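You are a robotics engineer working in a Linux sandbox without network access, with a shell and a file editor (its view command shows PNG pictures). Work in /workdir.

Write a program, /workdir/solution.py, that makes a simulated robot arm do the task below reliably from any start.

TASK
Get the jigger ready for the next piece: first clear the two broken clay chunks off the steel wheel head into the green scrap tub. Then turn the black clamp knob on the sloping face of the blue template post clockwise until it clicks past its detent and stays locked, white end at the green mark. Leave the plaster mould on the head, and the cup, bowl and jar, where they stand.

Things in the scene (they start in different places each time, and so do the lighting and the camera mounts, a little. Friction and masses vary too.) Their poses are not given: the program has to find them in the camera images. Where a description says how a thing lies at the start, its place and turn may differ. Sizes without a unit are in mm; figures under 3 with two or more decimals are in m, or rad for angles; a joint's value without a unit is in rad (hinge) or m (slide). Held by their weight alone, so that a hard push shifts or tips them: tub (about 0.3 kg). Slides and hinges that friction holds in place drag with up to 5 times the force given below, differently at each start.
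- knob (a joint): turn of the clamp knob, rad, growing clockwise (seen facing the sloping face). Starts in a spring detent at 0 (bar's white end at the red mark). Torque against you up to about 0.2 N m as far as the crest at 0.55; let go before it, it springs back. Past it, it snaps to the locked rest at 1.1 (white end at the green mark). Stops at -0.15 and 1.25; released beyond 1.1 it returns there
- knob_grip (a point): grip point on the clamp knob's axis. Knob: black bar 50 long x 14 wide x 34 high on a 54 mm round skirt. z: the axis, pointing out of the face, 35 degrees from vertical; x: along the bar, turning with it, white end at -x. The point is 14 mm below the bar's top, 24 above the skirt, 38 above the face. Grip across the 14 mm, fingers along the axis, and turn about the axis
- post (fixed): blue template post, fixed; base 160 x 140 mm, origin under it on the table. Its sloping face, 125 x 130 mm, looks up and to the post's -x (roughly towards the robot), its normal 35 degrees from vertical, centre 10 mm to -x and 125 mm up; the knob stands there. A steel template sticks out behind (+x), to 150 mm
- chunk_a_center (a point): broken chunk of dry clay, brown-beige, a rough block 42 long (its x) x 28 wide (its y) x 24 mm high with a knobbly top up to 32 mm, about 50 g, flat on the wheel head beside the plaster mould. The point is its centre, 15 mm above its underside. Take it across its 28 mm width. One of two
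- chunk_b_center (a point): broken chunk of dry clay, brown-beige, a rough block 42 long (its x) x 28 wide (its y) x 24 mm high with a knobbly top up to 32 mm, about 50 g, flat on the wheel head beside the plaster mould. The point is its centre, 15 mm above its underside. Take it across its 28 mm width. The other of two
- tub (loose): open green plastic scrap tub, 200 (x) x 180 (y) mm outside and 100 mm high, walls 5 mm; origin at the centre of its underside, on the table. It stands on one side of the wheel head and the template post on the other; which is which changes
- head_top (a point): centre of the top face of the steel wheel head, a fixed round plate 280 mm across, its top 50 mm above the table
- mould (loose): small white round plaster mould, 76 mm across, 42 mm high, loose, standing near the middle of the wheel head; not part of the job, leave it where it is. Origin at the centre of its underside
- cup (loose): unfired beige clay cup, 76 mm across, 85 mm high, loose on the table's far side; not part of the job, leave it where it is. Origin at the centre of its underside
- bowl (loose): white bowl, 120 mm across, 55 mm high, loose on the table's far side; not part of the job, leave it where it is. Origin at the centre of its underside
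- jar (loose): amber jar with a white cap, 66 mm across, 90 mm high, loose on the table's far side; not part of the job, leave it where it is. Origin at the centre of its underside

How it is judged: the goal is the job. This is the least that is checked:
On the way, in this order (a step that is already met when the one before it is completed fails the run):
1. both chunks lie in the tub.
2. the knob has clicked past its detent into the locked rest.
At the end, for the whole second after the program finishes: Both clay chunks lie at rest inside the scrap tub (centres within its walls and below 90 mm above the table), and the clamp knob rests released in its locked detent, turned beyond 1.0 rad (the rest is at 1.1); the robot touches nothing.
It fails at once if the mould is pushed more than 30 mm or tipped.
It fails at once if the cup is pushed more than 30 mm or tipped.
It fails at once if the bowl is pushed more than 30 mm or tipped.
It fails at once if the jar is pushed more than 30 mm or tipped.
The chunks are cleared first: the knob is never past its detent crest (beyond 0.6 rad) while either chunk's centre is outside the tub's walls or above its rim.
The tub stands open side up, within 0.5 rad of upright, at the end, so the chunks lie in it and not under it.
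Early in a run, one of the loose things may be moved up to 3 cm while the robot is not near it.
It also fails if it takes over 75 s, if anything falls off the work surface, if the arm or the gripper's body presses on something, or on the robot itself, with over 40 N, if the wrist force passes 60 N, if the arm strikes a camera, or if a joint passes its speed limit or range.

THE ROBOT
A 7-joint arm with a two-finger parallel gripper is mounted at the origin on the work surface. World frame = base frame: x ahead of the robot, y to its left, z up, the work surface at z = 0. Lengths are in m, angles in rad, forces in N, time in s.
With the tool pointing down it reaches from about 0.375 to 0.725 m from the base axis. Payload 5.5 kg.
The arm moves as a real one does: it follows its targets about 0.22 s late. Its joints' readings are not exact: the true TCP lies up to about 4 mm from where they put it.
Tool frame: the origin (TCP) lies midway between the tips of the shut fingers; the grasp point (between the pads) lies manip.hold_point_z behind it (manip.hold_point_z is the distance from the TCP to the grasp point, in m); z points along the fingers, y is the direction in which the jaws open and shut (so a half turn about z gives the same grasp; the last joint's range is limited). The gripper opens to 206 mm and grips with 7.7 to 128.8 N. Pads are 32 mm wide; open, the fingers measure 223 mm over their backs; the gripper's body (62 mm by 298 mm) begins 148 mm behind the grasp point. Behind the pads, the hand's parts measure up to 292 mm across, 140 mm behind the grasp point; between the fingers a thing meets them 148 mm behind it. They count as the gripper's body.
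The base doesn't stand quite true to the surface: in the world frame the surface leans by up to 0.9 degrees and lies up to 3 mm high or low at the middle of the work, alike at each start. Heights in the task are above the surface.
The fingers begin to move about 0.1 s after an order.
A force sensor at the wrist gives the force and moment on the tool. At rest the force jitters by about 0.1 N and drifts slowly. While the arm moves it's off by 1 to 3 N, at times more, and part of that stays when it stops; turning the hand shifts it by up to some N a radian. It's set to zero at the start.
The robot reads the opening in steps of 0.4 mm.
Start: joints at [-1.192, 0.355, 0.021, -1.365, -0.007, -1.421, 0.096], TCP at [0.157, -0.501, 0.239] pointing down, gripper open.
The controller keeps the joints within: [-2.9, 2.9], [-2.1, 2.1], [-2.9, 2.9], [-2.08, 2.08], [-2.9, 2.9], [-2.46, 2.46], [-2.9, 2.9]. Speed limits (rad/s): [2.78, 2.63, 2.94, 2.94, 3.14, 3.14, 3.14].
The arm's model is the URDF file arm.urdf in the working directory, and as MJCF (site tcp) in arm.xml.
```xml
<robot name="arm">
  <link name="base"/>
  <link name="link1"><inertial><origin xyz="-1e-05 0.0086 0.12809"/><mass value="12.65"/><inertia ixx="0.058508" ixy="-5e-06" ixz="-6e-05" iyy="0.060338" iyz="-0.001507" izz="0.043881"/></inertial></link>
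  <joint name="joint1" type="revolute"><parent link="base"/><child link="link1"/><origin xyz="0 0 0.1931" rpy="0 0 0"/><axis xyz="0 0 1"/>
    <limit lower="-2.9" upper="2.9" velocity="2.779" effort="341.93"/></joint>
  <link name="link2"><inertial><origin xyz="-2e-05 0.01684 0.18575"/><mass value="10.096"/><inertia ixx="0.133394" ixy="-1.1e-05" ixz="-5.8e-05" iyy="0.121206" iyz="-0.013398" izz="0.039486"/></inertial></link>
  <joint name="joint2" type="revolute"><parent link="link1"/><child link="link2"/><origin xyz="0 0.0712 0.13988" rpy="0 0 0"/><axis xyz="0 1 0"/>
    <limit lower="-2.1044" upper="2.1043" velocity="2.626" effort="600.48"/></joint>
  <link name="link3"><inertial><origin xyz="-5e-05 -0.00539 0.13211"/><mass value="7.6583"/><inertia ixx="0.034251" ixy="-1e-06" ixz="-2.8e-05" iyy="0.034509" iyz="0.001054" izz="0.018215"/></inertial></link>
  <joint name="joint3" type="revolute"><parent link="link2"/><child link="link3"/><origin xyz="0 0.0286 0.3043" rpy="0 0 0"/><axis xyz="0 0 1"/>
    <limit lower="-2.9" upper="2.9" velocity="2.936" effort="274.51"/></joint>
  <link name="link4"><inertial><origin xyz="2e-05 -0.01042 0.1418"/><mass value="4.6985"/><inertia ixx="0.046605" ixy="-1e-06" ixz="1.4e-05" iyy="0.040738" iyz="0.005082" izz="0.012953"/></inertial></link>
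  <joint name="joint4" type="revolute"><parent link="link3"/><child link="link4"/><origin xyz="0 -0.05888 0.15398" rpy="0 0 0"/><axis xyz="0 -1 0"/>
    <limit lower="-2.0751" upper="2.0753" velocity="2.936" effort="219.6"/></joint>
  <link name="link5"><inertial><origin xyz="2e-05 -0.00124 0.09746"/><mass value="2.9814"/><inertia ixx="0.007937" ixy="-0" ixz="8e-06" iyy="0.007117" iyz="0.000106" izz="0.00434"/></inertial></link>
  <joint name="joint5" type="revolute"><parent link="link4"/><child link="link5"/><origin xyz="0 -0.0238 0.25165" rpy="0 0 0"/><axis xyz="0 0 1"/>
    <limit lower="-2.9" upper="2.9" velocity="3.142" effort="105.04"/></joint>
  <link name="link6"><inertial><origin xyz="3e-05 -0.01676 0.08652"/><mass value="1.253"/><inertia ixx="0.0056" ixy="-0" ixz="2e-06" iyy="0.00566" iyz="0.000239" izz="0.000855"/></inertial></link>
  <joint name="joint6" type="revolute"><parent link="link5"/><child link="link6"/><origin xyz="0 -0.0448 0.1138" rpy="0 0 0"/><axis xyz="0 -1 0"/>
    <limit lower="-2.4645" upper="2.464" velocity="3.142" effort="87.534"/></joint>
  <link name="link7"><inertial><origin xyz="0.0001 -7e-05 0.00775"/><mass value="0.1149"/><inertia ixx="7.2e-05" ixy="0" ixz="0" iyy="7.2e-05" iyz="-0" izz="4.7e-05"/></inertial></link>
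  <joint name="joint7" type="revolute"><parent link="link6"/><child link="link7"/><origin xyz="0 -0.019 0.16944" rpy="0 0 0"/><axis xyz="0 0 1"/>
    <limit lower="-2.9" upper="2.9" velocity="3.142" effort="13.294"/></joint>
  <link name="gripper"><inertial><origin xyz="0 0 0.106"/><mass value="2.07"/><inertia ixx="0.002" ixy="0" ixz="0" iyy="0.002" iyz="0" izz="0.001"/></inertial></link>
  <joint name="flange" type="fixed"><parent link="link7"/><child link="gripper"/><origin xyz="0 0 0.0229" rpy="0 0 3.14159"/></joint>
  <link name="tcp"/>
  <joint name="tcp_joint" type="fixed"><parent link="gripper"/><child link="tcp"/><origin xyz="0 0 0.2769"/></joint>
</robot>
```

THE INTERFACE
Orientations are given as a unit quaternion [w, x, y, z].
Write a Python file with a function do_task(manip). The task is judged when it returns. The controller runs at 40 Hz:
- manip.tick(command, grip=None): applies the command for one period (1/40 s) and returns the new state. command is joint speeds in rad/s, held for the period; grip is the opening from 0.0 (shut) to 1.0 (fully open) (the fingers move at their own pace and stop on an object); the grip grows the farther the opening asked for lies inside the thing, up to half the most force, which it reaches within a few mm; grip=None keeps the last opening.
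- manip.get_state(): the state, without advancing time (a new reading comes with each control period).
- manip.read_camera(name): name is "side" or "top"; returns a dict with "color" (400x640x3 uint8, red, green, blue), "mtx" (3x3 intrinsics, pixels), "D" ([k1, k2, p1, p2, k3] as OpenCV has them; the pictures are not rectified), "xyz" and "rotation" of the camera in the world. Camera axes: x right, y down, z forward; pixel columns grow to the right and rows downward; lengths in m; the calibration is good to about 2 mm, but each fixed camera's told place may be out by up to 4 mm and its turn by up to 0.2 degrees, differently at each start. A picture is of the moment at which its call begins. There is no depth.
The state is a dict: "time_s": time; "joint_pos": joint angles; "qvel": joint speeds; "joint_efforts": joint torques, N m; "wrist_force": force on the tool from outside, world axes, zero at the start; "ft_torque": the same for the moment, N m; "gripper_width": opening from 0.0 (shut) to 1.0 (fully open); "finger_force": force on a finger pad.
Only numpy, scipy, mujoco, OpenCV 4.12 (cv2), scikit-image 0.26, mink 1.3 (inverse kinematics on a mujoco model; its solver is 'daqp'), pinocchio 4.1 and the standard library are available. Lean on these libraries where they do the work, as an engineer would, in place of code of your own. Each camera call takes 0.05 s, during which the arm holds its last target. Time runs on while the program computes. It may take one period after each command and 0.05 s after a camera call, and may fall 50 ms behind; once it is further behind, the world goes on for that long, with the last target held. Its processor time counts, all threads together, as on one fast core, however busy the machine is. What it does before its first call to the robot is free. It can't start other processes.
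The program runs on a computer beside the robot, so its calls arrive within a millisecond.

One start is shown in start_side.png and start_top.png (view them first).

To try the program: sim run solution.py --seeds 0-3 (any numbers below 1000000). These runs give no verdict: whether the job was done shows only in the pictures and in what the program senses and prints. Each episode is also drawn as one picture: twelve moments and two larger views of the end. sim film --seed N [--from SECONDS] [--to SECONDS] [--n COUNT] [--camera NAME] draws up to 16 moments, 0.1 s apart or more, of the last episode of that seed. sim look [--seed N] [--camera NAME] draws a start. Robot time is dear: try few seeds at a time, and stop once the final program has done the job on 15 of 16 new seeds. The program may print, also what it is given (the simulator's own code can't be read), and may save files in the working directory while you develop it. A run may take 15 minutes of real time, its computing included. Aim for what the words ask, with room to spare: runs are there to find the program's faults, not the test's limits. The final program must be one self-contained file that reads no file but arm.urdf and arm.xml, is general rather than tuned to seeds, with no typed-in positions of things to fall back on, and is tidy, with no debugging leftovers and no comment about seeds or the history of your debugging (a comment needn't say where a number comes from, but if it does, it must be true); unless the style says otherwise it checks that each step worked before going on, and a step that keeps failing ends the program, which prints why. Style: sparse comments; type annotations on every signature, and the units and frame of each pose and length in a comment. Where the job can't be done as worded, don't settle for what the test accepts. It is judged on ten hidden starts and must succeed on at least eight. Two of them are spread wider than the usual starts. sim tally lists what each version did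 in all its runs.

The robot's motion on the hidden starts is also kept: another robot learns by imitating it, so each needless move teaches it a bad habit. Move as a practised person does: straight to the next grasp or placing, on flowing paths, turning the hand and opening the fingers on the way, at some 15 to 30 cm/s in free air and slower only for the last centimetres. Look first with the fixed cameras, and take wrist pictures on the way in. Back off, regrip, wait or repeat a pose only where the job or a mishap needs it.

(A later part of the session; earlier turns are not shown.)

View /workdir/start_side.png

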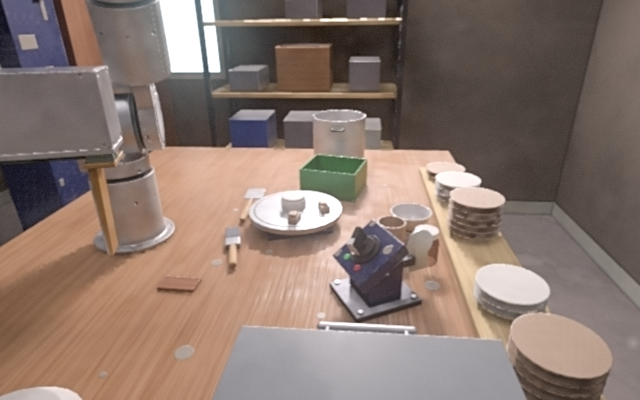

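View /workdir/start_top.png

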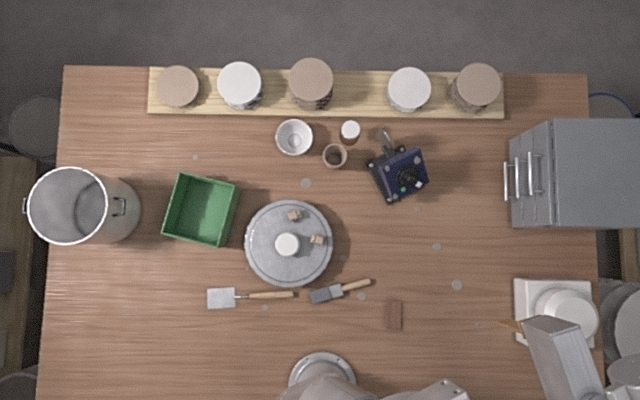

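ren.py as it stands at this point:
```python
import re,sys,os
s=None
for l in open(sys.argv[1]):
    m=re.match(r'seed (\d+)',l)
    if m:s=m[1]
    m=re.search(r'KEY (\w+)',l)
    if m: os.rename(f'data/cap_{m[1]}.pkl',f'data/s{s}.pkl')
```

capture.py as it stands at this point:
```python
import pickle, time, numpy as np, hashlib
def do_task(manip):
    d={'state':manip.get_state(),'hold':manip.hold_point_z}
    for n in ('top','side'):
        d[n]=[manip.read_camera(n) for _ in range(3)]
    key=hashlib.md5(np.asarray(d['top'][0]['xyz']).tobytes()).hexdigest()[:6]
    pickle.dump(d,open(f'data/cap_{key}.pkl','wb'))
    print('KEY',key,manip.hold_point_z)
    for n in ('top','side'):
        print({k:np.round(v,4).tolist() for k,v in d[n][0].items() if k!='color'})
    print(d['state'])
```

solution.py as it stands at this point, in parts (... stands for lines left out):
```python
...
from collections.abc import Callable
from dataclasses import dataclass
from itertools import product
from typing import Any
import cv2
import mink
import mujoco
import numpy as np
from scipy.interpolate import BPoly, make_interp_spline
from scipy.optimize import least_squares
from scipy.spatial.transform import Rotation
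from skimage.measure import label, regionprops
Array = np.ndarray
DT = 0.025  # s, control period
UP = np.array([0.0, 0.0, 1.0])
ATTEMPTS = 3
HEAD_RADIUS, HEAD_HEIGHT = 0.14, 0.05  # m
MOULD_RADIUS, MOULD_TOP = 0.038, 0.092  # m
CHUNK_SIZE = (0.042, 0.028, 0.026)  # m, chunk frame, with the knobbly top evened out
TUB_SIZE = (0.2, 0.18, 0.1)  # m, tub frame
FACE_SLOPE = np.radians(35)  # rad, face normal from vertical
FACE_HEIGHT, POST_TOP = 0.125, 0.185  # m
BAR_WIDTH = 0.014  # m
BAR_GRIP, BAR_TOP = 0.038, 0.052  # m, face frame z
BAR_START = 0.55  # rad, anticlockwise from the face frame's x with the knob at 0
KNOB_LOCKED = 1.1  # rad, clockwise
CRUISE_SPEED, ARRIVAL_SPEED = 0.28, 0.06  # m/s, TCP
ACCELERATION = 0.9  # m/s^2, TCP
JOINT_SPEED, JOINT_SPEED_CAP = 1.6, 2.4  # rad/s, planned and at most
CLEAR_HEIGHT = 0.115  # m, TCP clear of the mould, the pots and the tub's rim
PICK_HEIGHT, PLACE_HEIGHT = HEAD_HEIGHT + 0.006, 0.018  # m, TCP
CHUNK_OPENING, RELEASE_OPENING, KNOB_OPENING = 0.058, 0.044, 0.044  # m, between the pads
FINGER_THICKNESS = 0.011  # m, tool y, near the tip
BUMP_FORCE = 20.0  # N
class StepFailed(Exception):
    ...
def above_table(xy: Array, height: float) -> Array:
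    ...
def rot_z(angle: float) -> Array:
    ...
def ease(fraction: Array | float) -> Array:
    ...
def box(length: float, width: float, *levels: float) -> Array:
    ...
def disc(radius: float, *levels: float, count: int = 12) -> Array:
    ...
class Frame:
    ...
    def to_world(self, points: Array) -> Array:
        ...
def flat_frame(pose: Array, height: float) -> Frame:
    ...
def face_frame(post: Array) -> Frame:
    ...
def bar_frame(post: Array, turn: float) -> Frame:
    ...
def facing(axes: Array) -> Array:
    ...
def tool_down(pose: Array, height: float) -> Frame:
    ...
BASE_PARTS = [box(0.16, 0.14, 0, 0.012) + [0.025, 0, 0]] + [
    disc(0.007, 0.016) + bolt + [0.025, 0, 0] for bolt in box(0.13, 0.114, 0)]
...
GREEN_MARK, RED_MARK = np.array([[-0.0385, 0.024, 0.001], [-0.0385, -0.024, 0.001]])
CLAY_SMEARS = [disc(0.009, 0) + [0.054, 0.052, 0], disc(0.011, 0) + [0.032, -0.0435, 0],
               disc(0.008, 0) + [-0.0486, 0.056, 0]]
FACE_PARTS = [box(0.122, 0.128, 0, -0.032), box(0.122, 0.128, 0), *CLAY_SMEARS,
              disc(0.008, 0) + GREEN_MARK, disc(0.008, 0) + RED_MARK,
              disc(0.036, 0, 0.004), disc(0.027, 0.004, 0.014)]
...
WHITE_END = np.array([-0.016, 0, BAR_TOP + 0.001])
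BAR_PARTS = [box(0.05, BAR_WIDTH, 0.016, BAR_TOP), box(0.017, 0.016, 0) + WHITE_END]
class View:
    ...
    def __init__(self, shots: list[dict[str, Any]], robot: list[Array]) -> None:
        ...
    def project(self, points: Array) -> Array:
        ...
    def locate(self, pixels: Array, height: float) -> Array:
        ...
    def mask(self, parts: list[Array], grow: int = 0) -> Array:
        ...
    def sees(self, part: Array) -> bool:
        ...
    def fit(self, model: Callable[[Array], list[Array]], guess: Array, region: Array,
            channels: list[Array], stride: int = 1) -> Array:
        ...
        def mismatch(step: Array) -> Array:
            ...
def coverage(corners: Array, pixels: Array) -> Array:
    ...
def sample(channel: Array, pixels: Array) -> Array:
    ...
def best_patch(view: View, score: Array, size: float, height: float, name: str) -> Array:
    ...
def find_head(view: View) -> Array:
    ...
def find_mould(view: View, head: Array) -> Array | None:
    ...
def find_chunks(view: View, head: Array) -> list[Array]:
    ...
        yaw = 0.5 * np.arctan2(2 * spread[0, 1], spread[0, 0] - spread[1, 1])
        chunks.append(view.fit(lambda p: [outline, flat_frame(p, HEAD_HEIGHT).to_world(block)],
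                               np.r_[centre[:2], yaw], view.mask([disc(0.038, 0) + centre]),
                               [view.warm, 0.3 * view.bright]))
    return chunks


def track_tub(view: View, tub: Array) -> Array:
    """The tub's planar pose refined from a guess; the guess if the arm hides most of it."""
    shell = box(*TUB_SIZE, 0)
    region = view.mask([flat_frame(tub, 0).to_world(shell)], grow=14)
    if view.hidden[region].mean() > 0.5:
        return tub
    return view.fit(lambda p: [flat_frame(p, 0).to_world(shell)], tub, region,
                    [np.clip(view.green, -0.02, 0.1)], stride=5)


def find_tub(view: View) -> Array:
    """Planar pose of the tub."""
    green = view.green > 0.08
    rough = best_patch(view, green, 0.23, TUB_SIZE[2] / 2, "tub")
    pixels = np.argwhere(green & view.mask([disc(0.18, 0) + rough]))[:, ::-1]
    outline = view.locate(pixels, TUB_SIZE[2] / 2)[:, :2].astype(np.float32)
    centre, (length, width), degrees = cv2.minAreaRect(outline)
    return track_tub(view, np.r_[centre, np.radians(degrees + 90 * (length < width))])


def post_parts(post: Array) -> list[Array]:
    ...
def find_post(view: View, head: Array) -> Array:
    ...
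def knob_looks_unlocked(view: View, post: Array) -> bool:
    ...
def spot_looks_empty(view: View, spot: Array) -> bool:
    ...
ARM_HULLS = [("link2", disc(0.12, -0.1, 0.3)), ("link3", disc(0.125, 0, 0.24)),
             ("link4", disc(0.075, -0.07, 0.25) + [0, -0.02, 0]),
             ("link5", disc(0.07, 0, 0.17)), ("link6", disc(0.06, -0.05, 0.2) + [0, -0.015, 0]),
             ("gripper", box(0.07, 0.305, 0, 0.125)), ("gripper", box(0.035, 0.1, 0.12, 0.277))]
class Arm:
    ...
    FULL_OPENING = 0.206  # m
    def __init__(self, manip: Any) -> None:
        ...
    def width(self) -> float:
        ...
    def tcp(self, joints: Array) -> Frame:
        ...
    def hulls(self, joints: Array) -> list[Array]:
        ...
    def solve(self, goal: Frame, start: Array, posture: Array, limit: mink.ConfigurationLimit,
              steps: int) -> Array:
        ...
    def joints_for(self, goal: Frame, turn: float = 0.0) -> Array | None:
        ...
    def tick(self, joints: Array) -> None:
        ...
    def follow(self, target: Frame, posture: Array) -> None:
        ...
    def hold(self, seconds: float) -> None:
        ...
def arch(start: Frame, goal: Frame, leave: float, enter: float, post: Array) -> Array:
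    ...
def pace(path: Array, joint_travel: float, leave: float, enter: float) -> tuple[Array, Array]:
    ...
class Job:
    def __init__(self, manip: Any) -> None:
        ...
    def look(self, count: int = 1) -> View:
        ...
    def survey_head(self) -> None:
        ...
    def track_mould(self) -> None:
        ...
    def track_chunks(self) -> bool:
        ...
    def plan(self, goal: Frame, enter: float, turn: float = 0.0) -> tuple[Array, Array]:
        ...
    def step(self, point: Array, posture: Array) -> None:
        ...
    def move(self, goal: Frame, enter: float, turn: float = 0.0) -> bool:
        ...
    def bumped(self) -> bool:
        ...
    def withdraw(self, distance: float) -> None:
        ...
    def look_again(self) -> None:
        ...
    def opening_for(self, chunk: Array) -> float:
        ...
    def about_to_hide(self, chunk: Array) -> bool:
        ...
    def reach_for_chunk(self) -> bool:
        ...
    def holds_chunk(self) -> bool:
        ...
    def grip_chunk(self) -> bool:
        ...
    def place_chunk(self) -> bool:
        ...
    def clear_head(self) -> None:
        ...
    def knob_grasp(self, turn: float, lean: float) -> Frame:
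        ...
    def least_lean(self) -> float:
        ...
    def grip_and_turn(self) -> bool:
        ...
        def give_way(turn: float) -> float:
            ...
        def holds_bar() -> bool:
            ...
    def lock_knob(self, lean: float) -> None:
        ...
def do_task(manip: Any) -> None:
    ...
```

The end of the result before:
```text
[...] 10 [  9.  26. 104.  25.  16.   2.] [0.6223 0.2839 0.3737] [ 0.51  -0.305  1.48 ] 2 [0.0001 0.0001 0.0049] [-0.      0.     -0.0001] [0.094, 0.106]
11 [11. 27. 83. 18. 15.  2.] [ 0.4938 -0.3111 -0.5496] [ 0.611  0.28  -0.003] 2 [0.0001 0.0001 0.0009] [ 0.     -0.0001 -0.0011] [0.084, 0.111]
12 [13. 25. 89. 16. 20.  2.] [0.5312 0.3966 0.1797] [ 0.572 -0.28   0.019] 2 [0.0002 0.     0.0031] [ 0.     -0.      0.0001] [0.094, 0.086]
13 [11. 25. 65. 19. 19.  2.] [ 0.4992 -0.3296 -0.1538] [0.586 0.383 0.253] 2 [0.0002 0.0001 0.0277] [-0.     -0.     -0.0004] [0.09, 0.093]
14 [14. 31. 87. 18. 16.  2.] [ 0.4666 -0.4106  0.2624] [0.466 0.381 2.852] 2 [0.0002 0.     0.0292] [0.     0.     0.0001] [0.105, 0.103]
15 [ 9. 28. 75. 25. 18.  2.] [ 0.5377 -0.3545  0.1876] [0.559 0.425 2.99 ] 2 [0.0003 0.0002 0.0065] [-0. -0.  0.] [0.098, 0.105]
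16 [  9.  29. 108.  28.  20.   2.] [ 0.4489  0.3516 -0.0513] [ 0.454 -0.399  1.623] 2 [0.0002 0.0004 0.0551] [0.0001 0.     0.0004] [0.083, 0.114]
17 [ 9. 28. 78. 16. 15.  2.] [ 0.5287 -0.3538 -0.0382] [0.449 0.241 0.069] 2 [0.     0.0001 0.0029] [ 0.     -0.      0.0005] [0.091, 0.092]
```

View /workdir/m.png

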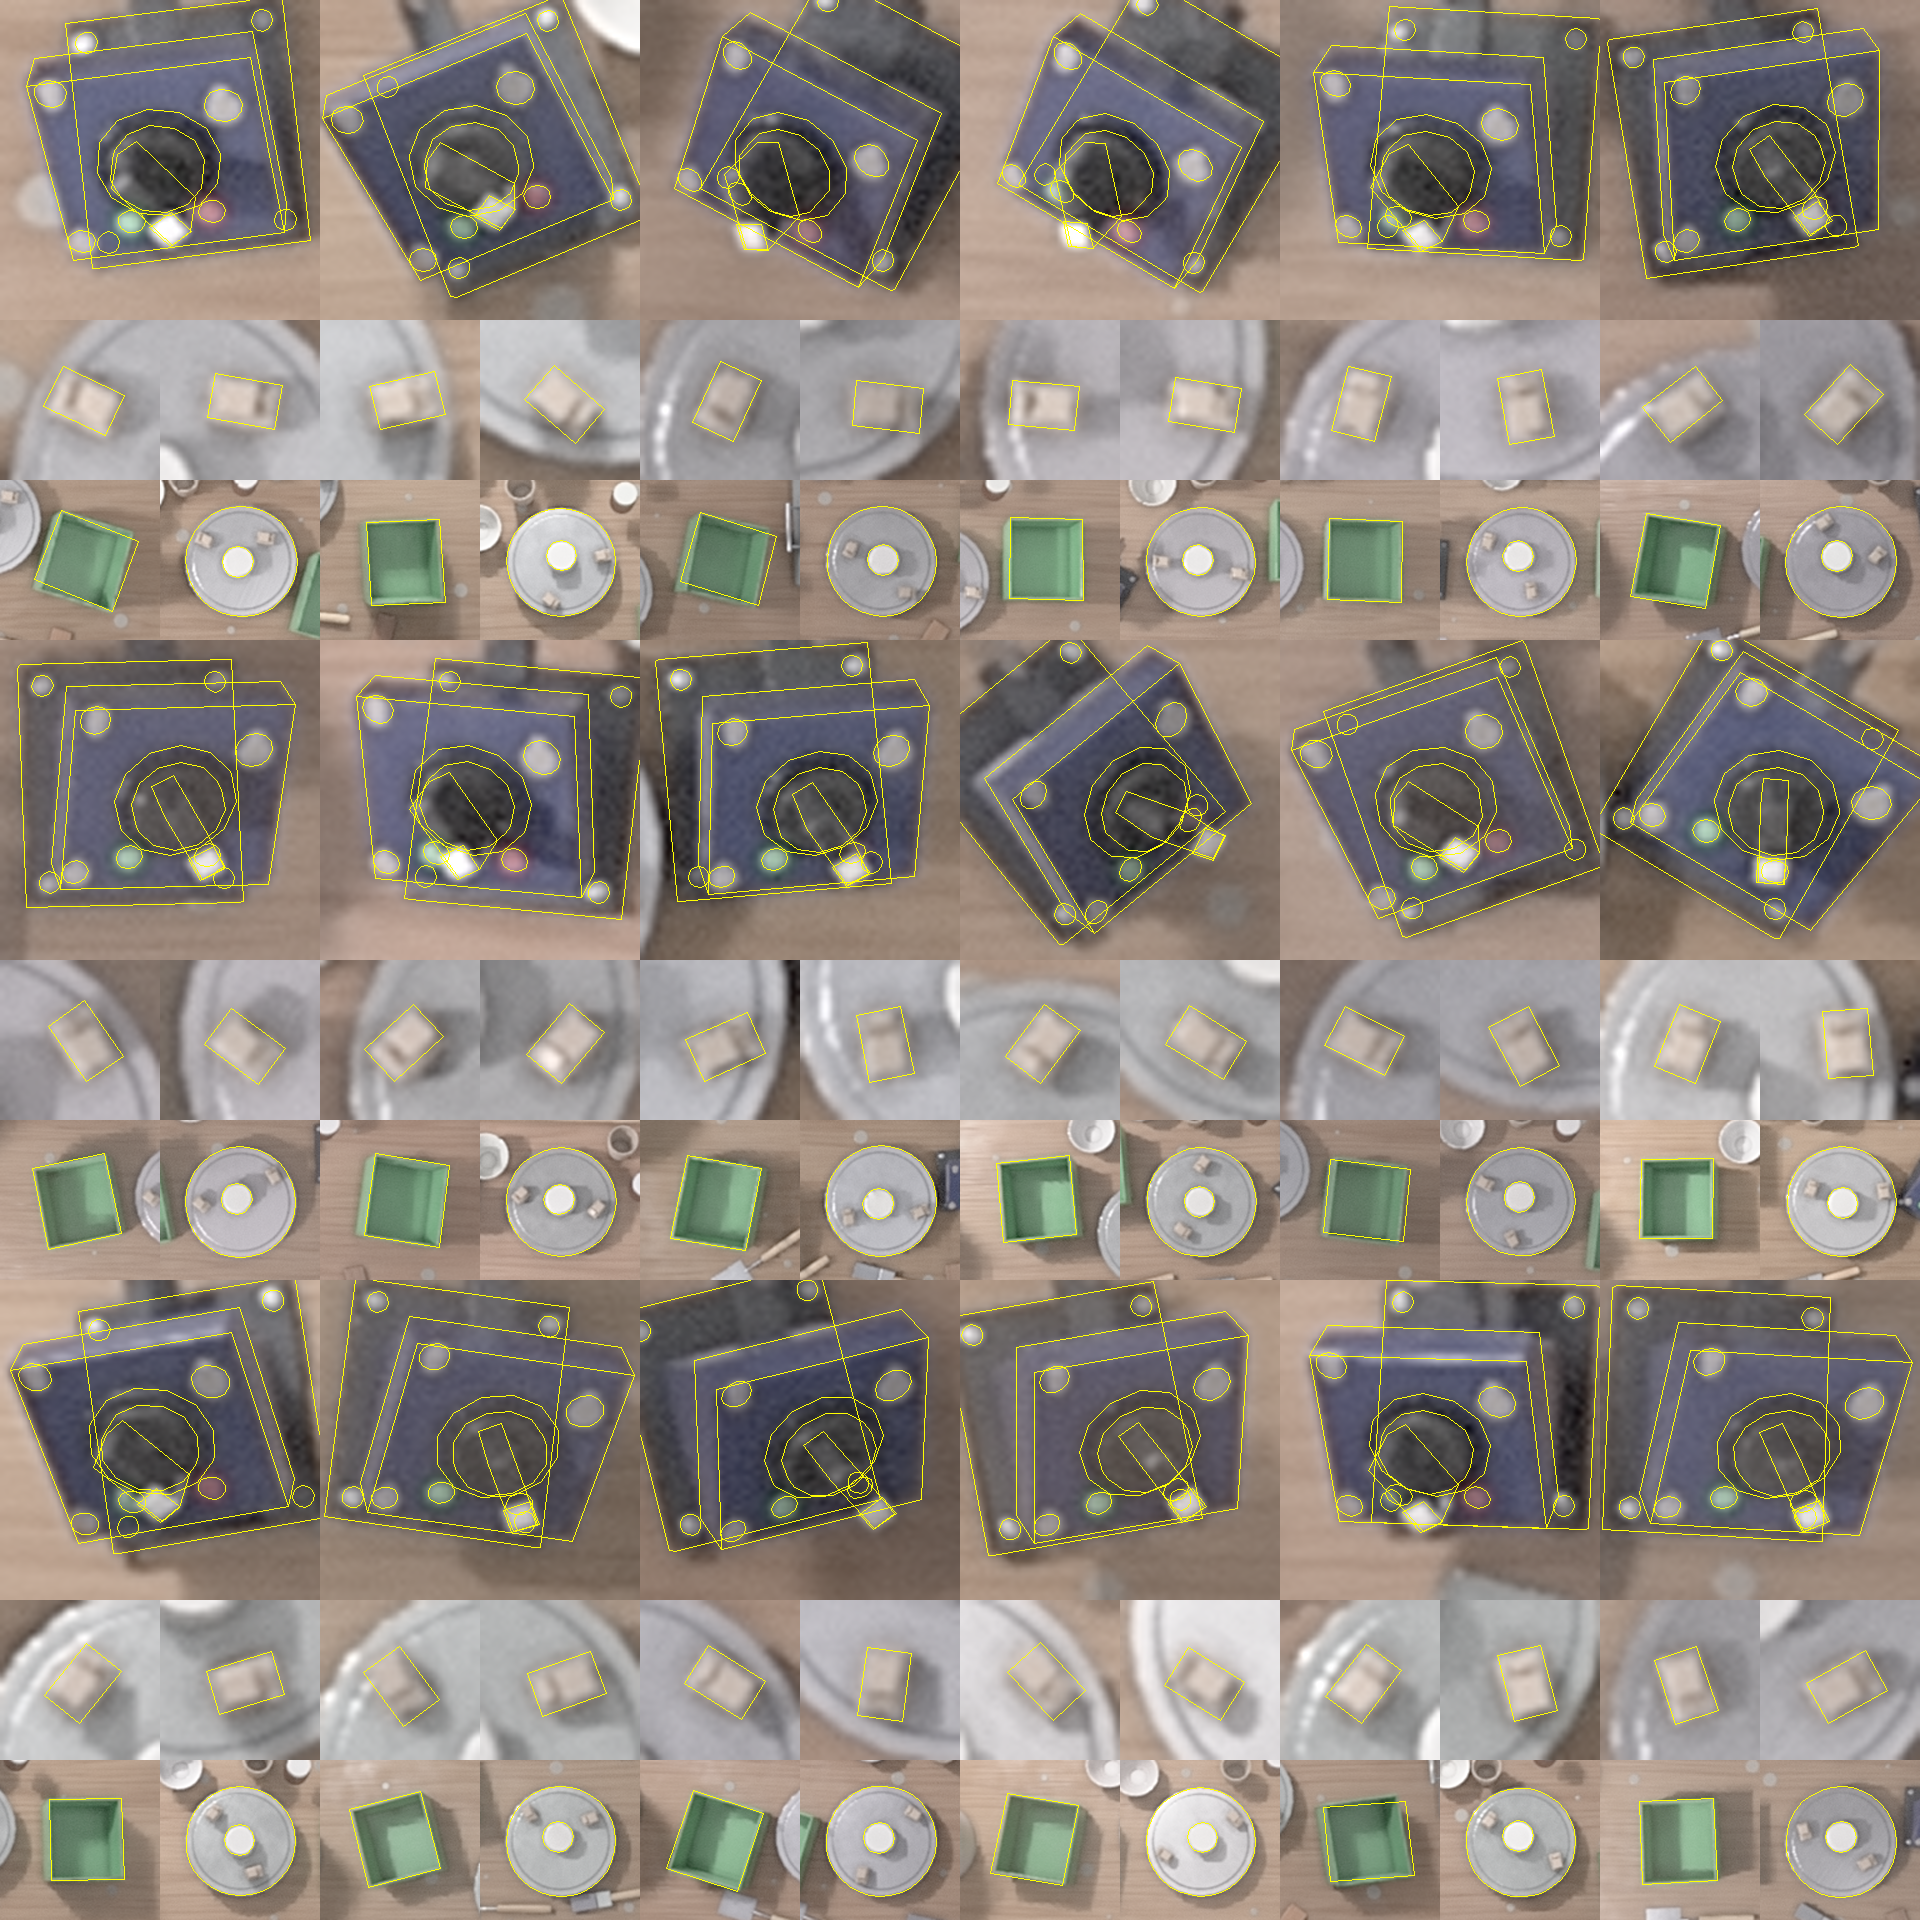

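```bash
cd /workdir; python - <<'E'
s=open('solution.py').read()
s=s.replace('''    centre, (length, width), degrees = cv2.minAreaRect(outline)
    return track_tub(view, np.r_[centre, np.radians(degrees + 90 * (length < width))])
''','''    centre, _, degrees = cv2.minAreaRect(outline)
    poses = [track_tub(view, np.r_[centre, np.radians(degrees + turn)]) for turn in (0, 90)]
    return min(poses, key=lambda pose: np.sum(view.mask(tub_parts(pose)) != green))
''').replace('''    shell = box(*TUB_SIZE, 0)
    region = view.mask([flat_frame(tub, 0).to_world(shell)], grow=14)''','''    region = view.mask(tub_parts(tub), grow=14)''').replace('''view.fit(lambda p: [flat_frame(p, 0).to_world(shell)], tub, region,
                    [np.clip''','''view.fit(tub_parts, tub, region, [np.clip''').replace('def track_tub(','''def tub_parts(tub: Array) -> list[Array]:
    return [flat_frame(tub, 0).to_world(box(*TUB_SIZE, 0))]


def track_tub(''')
open('solution.py','w').write(s)
E
cat > tail.py <<'E'

_task=do_task
def do_task(manip):
    import pickle,hashlib
    L=[];P=[];EV=[]
    class W:
        hold_point_z=manip.hold_point_z
        def get_state(s): return manip.get_state()
        def tick(s,c,g=None):
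            st=manip.tick(c,g);L.append(np.r_[st['time_s'],st['joint_pos'],c,st['wrist_force'],st['ft_torque'],g*206,st['gripper_width']*206,st['finger_force']]);return st
        def read_camera(s,n):
            st=manip.get_state();c=manip.read_camera(n);P.append((st['time_s'],st['joint_pos'],c));return c
    def wrap(o,n):
        f=getattr(o,n) if o else globals()[n]
        def g(*a,**k):
            i=len(L);r=f(*a,**k);EV.append((n,i,len(L)));S=np.array(L[i:] or L[-1:])
            print(n,r,'t=%.2f'%S[-1,0],'Fmax=%.1f'%np.linalg.norm(S[:,15:18],axis=1).max(),'w,f',S[-1,22:].round(1));return r
        setattr(o,n,g) if o else globals().__setitem__(n,g)
    for n in 'track_chunks reach_for_chunk grip_chunk place_chunk grip_and_turn look_again'.split(): wrap(Job,n)
    try: _task(W())
    finally:
        for _ in range(2): W().tick(np.zeros(7),L[-1][21]/206 if L else 1)
        key=hashlib.md5(np.asarray(P[0][2]['xyz']).tobytes()).hexdigest()[:6];print('KEY',key)
        pickle.dump(dict(L=np.array(L),P=P,EV=EV,top=[p[2] for p in P[:2]]),open(f'data/cap_{key}.pkl','wb'))
E
cat > go.sh <<'E'
cat solution.py $2 tail.py > trial.py; sim run trial.py --seeds $1 > cap.log; grep -v 'KEY\|printed' cap.log; python ren.py cap.log
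E
sh go.sh 18-20
```

```text
seed 18: ran (21.63 s, 0.13 s of it while the program computed)
  peaks (forces smoothed over 0.04 s; joint_speed as a share of its limit): {'wrist_N': 35.95, 'joint_speed': 0.51}
    track_chunks False t=2.11 Fmax=1.7 w,f [58.2  0. ]
    reach_for_chunk True t=3.21 Fmax=3.6 w,f [58.2  0. ]
    grip_chunk True t=3.63 Fmax=7.4 w,f [27.6 64.5]
    place_chunk True t=7.23 Fmax=12.5 w,f [29.5  0. ]
    track_chunks False t=9.11 Fmax=0.8 w,f [58.2  0. ]
    reach_for_chunk True t=9.91 Fmax=3.6 w,f [58.2  0. ]
    grip_chunk True t=10.33 Fmax=4.6 w,f [27.6 64.5]
    place_chunk True t=13.01 Fmax=8.6 w,f [29.5  0. ]
    grip_and_turn True t=19.28 Fmax=37.6 w,f [14.  64.3]
    Both chunks are in the tub and the knob is locked.
seed 19: ran (21.49 s, 0.14 s of it while the program computed)
  peaks (forces smoothed over 0.04 s; joint_speed as a share of its limit): {'wrist_N': 23.81, 'joint_speed': 0.53}
    track_chunks False t=2.19 Fmax=1.0 w,f [58.2  0. ]
    reach_for_chunk True t=3.52 Fmax=3.3 w,f [58.2  0. ]
    grip_chunk True t=3.94 Fmax=6.8 w,f [27.6 64.5]
    place_chunk True t=7.19 Fmax=12.5 w,f [29.5  0. ]
    track_chunks False t=8.67 Fmax=0.9 w,f [58.2  0. ]
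    reach_for_chunk True t=9.82 Fmax=4.2 w,f [58.2  0. ]
    grip_chunk True t=10.24 Fmax=11.0 w,f [27.6 64.4]
    place_chunk True t=12.87 Fmax=16.8 w,f [29.5  0. ]
    grip_and_turn True t=19.14 Fmax=26.4 w,f [14.  64.4]
    Both chunks are in the tub and the knob is locked.
seed 20: ran (25.77 s, 0.14 s of it while the program computed)
  peaks (forces smoothed over 0.04 s; joint_speed as a share of its limit): {'wrist_N': 46.58, 'joint_speed': 0.5}
    track_chunks False t=2.22 Fmax=1.1 w,f [58.2  0. ]
    reach_for_chunk True t=3.27 Fmax=3.5 w,f [58.2  0. ]
    grip_chunk True t=3.69 Fmax=6.6 w,f [27.6 64.5]
    place_chunk True t=6.69 Fmax=11.2 w,f [29.5  0. ]
    track_chunks False t=8.09 Fmax=2.0 w,f [58.2  0. ]
    reach_for_chunk True t=9.32 Fmax=3.7 w,f [58.2  0. ]
    grip_chunk True t=9.74 Fmax=7.4 w,f [27.6 64.5]
    place_chunk True t=12.24 Fmax=12.1 w,f [29.5  0. ]
    grip_and_turn False t=17.07 Fmax=52.6 w,f [14.  64.3]
    grip_and_turn False t=20.27 Fmax=42.0 w,f [14.  64.3]
    grip_and_turn False t=23.47 Fmax=45.0 w,f [14.  64.3]
    Stopped: the knob did not lock in 3 attempts.
seed 18 drawn, picture: /workdir/pics/film_22_18.png
seed 19 drawn, picture: /workdir/pics/film_22_19.png
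seed 20 drawn, picture: /workdir/pics/film_22_20.png
3 run
```

```bash
cd /workdir; cat > tr.py <<'E'
import pickle,sys
from solution import *
np.set_printoptions(suppress=True,precision=2,linewidth=170,threshold=99999)
class M:
    def get_state(s):return {'joint_pos':np.zeros(7)}
a=Arm(M());d=pickle.load(open(f'data/s{sys.argv[1]}.pkl','rb'));L=d['L']
_,i,j=[e for e in d['EV'] if e[0]==sys.argv[2]][0];F0=a.tcp(L[i,1:8]);Q=L[0,1:8]+np.cumsum(L[:,8:15],0)*DT
print('t turn | meas offs | cmd offs | F tool | Tz | order width ff')
for k in range(i,j+int(sys.argv[4]),int(sys.argv[3])):
    r=L[k];F=a.tcp(r[1:8]);C=a.tcp(Q[k])
    print(np.r_[r[0],Rotation.from_matrix(F0.axes.T@F.axes).as_rotvec()[2]],((F.origin-F0.origin)@F0.axes*1e3).round(1),((C.origin-F0.origin)@F0.axes*1e3).round(1),(r[15:18]@F.axes).round(1),(r[18:21]@F.axes)[2].round(2),r[21:].round(1))
E
python tr.py 20 grip_and_turn 2 0; python tr.py 18 grip_and_turn 3 12; python tr.py 19 grip_chunk 2 16
```

View /workdir/pics/film_22_18.png

```text
t turn | meas offs | cmd offs | F tool | Tz | order width ff
[15.64  0.  ] [0. 0. 0.] [ 0.1 -0.6  5. ] [-1.3  0.6  1.4] 0.04 [44.  44.2  0. ]
[15.69 -0.  ] [ 0.2 -0.1  1.7] [ 0.1 -0.6  5. ] [-1.1  0.6  0.7] 0.01 [42.  44.2  0. ]
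[15.74 -0.  ] [0.2 0.1 2.6] [ 0.1 -0.6  5. ] [-1.4  0.7  0.1] 0.02 [40.  44.2  0. ]
[15.79 -0.  ] [0.1 0.4 3. ] [ 0.1 -0.6  5. ] [-1.2  0.6  0.2] 0.01 [38.  43.1  0. ]
[15.84  0.  ] [0.  0.7 3.2] [ 0.1 -0.6  5. ] [-1.2  0.5  0.1] 0.03 [36.  41.2  0. ]
[15.89  0.  ] [-0.   0.9  3.4] [ 0.1 -0.6  5. ] [-1.   0.7 -0.2] 0.02 [34.  39.3  0. ]
[15.94  0.  ] [-0.1  0.9  3.6] [ 0.1 -0.6  5. ] [-1.2  0.6 -0.1] 0.02 [32.  37.4  0. ]
[15.99  0.  ] [-0.1  0.8  3.8] [ 0.1 -0.6  5. ] [-1.1  0.8 -0.1] 0.02 [30.  35.5  0. ]
[16.04  0.  ] [-0.1  0.6  4. ] [ 0.1 -0.6  5. ] [-1.3  0.5  0. ] 0.01 [28.  33.6  0. ]
[16.09  0.  ] [-0.1  0.5  4.1] [ 0.1 -0.6  5. ] [-1.1  0.4  0.1] 0.02 [26.  31.4  0. ]
[16.14  0.  ] [-0.1  0.4  4.3] [ 0.1 -0.6  5. ] [-1.2  0.4  0.1] 0.02 [24.  29.5  0. ]
[16.19  0.  ] [-0.1  0.3  4.4] [ 0.1 -0.6  5. ] [-1.2  0.6  0.2] 0.02 [22.  27.6  0. ]
[16.24  0.  ] [-0.1  0.2  4.5] [ 0.1 -0.6  5. ] [-1.2  0.5 -0. ] 0.01 [20.  25.3  0. ]
[16.29  0.  ] [-0.1  0.2  4.5] [ 0.1 -0.6  5. ] [-1.4  0.7  0. ] 0.02 [18.  23.4  0. ]
[16.34  0.  ] [-0.   0.1  4.6] [ 0.1 -0.6  5. ] [-1.  -3.9 -3.6] -0.01 [16.  21.5  1.9]
[16.39  0.  ] [ 0.  -0.6  4.8] [ 0.1 -0.8  4.8] [ -1.4 -15.4 -13.9] -0.03 [14.5 19.6  8. ]
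[16.44  0.  ] [-0.  -1.5  5. ] [ 0.1 -1.2  4.5] [ -0.7 -16.6 -14.6] -0.03 [14.5 17.8  8.3]
[16.49  0.  ] [-0.1 -2.4  5.3] [ 0.1 -1.6  4.1] [  0.2 -16.5 -14.5] -0.04 [14.5 15.9  8.3]
[16.54  0.  ] [-0.2 -2.9  5.4] [ 0.1 -1.9  3.8] [  0.8 -13.1 -11.6] -0.02 [14.5 15.1  6.8]
[16.59  0.  ] [-0.2 -3.   5.4] [ 0.2 -2.2  3.5] [  0.9 -12.8 -11.8] -0.0 [14.5 14.7  6.8]
[16.64  0.  ] [-0.2 -3.1  5.5] [ 0.3 -2.5  3.2] [  1.3 -11.7 -11.2] -0.01 [14.5 14.7  6.4]
[16.69  0.  ] [-0.2 -3.2  5.5] [ 0.3 -2.8  2.9] [ 0.7 -9.  -7.9] 0.01 [14.5 14.7  4.7]
[16.74  0.  ] [-0.1 -3.3  5.5] [ 0.4 -3.   2.7] [-2.  -6.2 -5.5] -0.01 [14.5 14.7  3.4]
[16.79  0.  ] [-0.1 -3.4  5.6] [ 0.4 -3.1  2.6] [-2.7 -3.2 -2.9] -0.0 [14.5 14.7  1.9]
[16.84  0.  ] [ 0.  -3.5  5.6] [ 0.3 -3.1  2.5] [-3.1 -1.3 -0.9] -0.0 [13.6 14.7  1. ]
[16.89  0.  ] [ 0.1 -3.5  5.7] [ 0.3 -3.1  2.5] [-2.8 -0.9 -0.4] 0.0 [11.9 14.7  0.8]
[16.94  0.  ] [ 0.2 -3.6  5.7] [ 0.3 -3.1  2.5] [-4.2 -2.7  0.1] 0.01 [11.  14.   8.5]
[16.99  0.  ] [ 0.3 -3.5  5.5] [ 0.2 -3.2  2.6] [-9.   3.8 24.2] 0.04 [11.  14.  64.3]
[17.04  0.  ] [ 0.3 -3.6  5.4] [ 0.  -3.1  3.3] [-13.6   8.1  46.3] 0.04 [11.  14.  64.3]
t turn | meas offs | cmd offs | F tool | Tz | order width ff
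[17.01  0.  ] [0. 0. 0.] [-0.4  1.   4.4] [0.2 0.4 0.8] -0.01 [44.  44.2  0. ]
[17.08  0.  ] [-0.   0.6  1.9] [-0.4  1.   4.4] [0.2 1.  0.9] -0.02 [41.  44.2  0. ]
[17.16  0.  ] [0.1 1.3 2.5] [-0.4  1.   4.4] [0.4 0.4 0.5] -0.01 [38.  43.1  0. ]
[17.23  0.  ] [0.4 1.8 2.7] [-0.4  1.   4.4] [0.5 0.6 0.3] 0.0 [35.  40.4  0. ]
[17.31  0.  ] [0.5 2.  3. ] [-0.4  1.   4.4] [0.2 0.8 0.3] -0.01 [32.  37.4  0. ]
[17.38  0.  ] [0.5 2.  3.3] [-0.4  1.   4.4] [0.6 0.7 0.4] -0.02 [29.  34.4  0. ]
[17.46  0.  ] [0.4 1.8 3.6] [-0.4  1.   4.4] [0.2 0.8 0.6] -0.0 [26.  31.4  0. ]
[17.53  0.  ] [0.3 1.7 3.8] [-0.4  1.   4.4] [0.5 0.5 0.1] -0.01 [23.  28.3  0. ]
[17.61  0.  ] [0.2 1.6 4. ] [-0.4  1.   4.4] [0.3 0.5 0.2] -0.0 [20.  25.3  0. ]
[17.68  0.  ] [0.1 1.6 4.1] [-0.4  1.   4.4] [0.3 0.7 0.4] -0.01 [17.  22.3  0. ]
[17.76  0.  ] [0.1 1.5 4.1] [-0.4  1.   4.4] [0.4 0.8 0.3] -0.01 [14.  19.3  0. ]
[17.83  0.  ] [0.1 1.6 4.1] [-0.4  1.   4.4] [-0.6  3.5  0. ] -0.05 [11.  16.6  1.9]
[17.91  0.  ] [0.1 2.3 4.1] [-0.6  1.2  4.4] [-8.1  9.6  1.9] -0.09 [11.  14.  57.3]
[17.98  0.  ] [-0.   2.4  4.1] [-0.7  1.4  4.3] [-1.2  2.1 -2.2] -0.07 [11.  14.  64.3]
[18.06  0.01] [0.1 2.4 4.2] [-0.8  1.5  4.2] [ -9.6   4.7 -11.3] -0.09 [11.  14.  64.3]
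[18.13  0.03] [0.1 2.5 4.2] [-1.2  1.6  3.5] [ -7.7  -4.6 -28.4] -0.11 [11.  14.  64.3]
[18.21  0.06] [-0.   2.6  4.2] [-1.4  1.3  2.5] [ -4.9  -6.8 -21.6] -0.12 [11.  14.  64.3]
[18.28  0.1 ] [-0.1  2.7  4. ] [-1.5  1.1  2. ] [-4.3 -4.   9.2] -0.18 [11.  14.  64.3]
[18.36  0.16] [-0.1  2.8  3.9] [-1.6  1.   2.6] [-3.1 -0.4 31.1] -0.21 [11.  14.  64.3]
[18.43  0.23] [-0.2  2.8  3.9] [-1.7  1.   3.8] [-3.2  1.6 34.9] -0.23 [11.  14.  64.3]
[18.51  0.31] [-0.2  3.   4. ] [-1.8  1.   4.9] [-2.5 -0.5 16.1] -0.23 [11.  14.  64.3]
[18.58  0.4 ] [-0.4  3.2  4.2] [-1.9  1.   5. ] [ -4.1  -3.2 -13. ] -0.19 [11.  14.  64.3]
[18.66  0.49] [-0.5  3.4  4.3] [-2.   0.8  4.3] [ -5.   -5.1 -32.9] -0.14 [11.  14.  64.3]
[18.73  0.58] [-0.6  3.5  4.3] [-2.   0.5  3. ] [ -6.9  -3.6 -30.9] -0.05 [11.  14.  64.3]
[18.81  0.67] [-0.7  3.6  4.1] [-2.2  0.3  2.1] [-5.3 -0.5 -7.5] 0.02 [11.  14.  64.3]
[18.88  0.76] [-0.8  3.7  4. ] [-2.3  0.3  2.2] [-2.5  4.2 21.7] 0.04 [11.  14.  64.3]
[18.96  0.85] [-0.9  3.8  3.9] [-2.4  0.4  3.2] [ 0.8  6.  36.9] 0.06 [11.  14.  64.3]
[19.03  0.92] [-1.   3.9  3.9] [-2.6  0.6  4.4] [ 1.4  5.5 29.7] 0.07 [11.  14.  64.3]
[19.11  0.98] [-1.1  4.   4.1] [-2.7  0.7  5.2] [-0.5  3.   4.4] 0.04 [11.  14.  64.3]
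[19.18  1.04] [-1.2  4.1  4.3] [-2.7  0.7  4.9] [ -4.2  -0.2 -24.7] 0.02 [11.  14.  64.3]
[19.26  1.07] [-1.2  4.2  4.3] [-2.8  0.5  3.8] [ -6.7  -1.3 -36.9] -0.01 [11.  14.  64.3]
[19.33  1.09] [-1.2  4.2  4.3] [-2.8  0.4  3.3] [ -5.3  -0.1 -25.4] -0.03 [44.  14.  64.3]
[19.41  1.11] [-1.2  4.2  4.2] [-2.8  0.4  3.3] [ 1.5 -0.3  0.4] 0.01 [44.  15.5  0. ]
[19.48  1.11] [-0.9  4.1  4.1] [-2.8  0.4  0.8] [ 0.7 -0.3  0.6] 0.02 [44.  29.8  0. ]
[19.56  1.12] [-1.5  3.3  3.8] [-2.8  0.4 -6.5] [1.5 0.1 1.2] 0.01 [44.  40.8  0. ]
t turn | meas offs | cmd offs | F tool | Tz | order width ff
[3.54 0.  ] [0. 0. 0.] [-0.2 -1.3 13.6] [-0.2  0.2  0.6] -0.01 [58.  58.2  0. ]
[3.59 0.  ] [ 0.4 -0.5  4.1] [-0.2 -1.3 13.6] [-0.4 -0.5  0.8] 0.0 [52.  58.2  0. ]
[3.64 0.  ] [ 0.6 -0.9  7.2] [-0.2 -1.3 13.6] [-0.3 -0.   0.7] 0.0 [46.  58.2  0. ]
[3.69 0.  ] [ 0.4 -1.2  9.2] [-0.2 -1.3 13.6] [-0.   0.1  1. ] -0.01 [40.  55.1  0. ]
[3.74 0.  ] [ 0.1 -1.6 10.4] [-0.2 -1.3 13.6] [0.1 0.1 0.6] -0.0 [34.  49.9  0. ]
[3.79 0.  ] [-0.3 -1.9 11. ] [-0.2 -1.3 13.6] [-0.4 -0.   0.2] -0.0 [28.  44.2  0. ]
[3.84 0.  ] [-0.7 -2.1 11.3] [-0.2 -1.3 13.6] [-0.5 -0.2  0.4] -0.0 [22.  38.5  0. ]
[3.94 0.  ] [-0.9 -2.3 11.7] [-0.2 -1.3 13.6] [-0.1  1.1 -6.7] 0.01 [19.  27.6 64.5]
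[3.99 0.  ] [-0.9 -2.3 11.7] [-0.2 -1.3 12.2] [ -0.5   2.3 -12.2] 0.02 [19.  27.6 64.4]
[4.04 0.  ] [-0.9 -2.3 11.7] [-0.2 -1.2  9.1] [ -0.2   2.  -11.5] 0.02 [19.  27.6 64.4]
[4.09 0.  ] [-0.9 -2.3 11.7] [-0.2 -1.2  3.5] [ -0.2   2.1 -11.6] 0.02 [19.  27.6 64.4]
[4.14 0.  ] [-0.9 -2.3 11.7] [-0.2 -1.2 -4.3] [ -0.    1.9 -11.5] 0.02 [19.  27.6 64.4]
[4.19 0.  ] [-0.6 -2.  11.7] [ -0.2  -1.2 -14.4] [-1.6 -0.2  1.5] 0.0 [19.  27.6 64.4]
[4.24 0.  ] [ 1.3 -0.5 10.4] [ -0.2  -1.2 -26.6] [-0.8  0.4  3. ] 0.01 [19.  27.6 64.4]
[4.29 0.  ] [3.9 1.  6.3] [ -0.2  -1.2 -38.3] [0.6 0.9 4. ] -0.01 [19.  27.6 64.4]
[4.34 0.  ] [ 5.1  1.2 -1.1] [ -0.2  -1.1 -47.7] [1.  0.5 2.1] -0.0 [19.  27.6 64.4]
```

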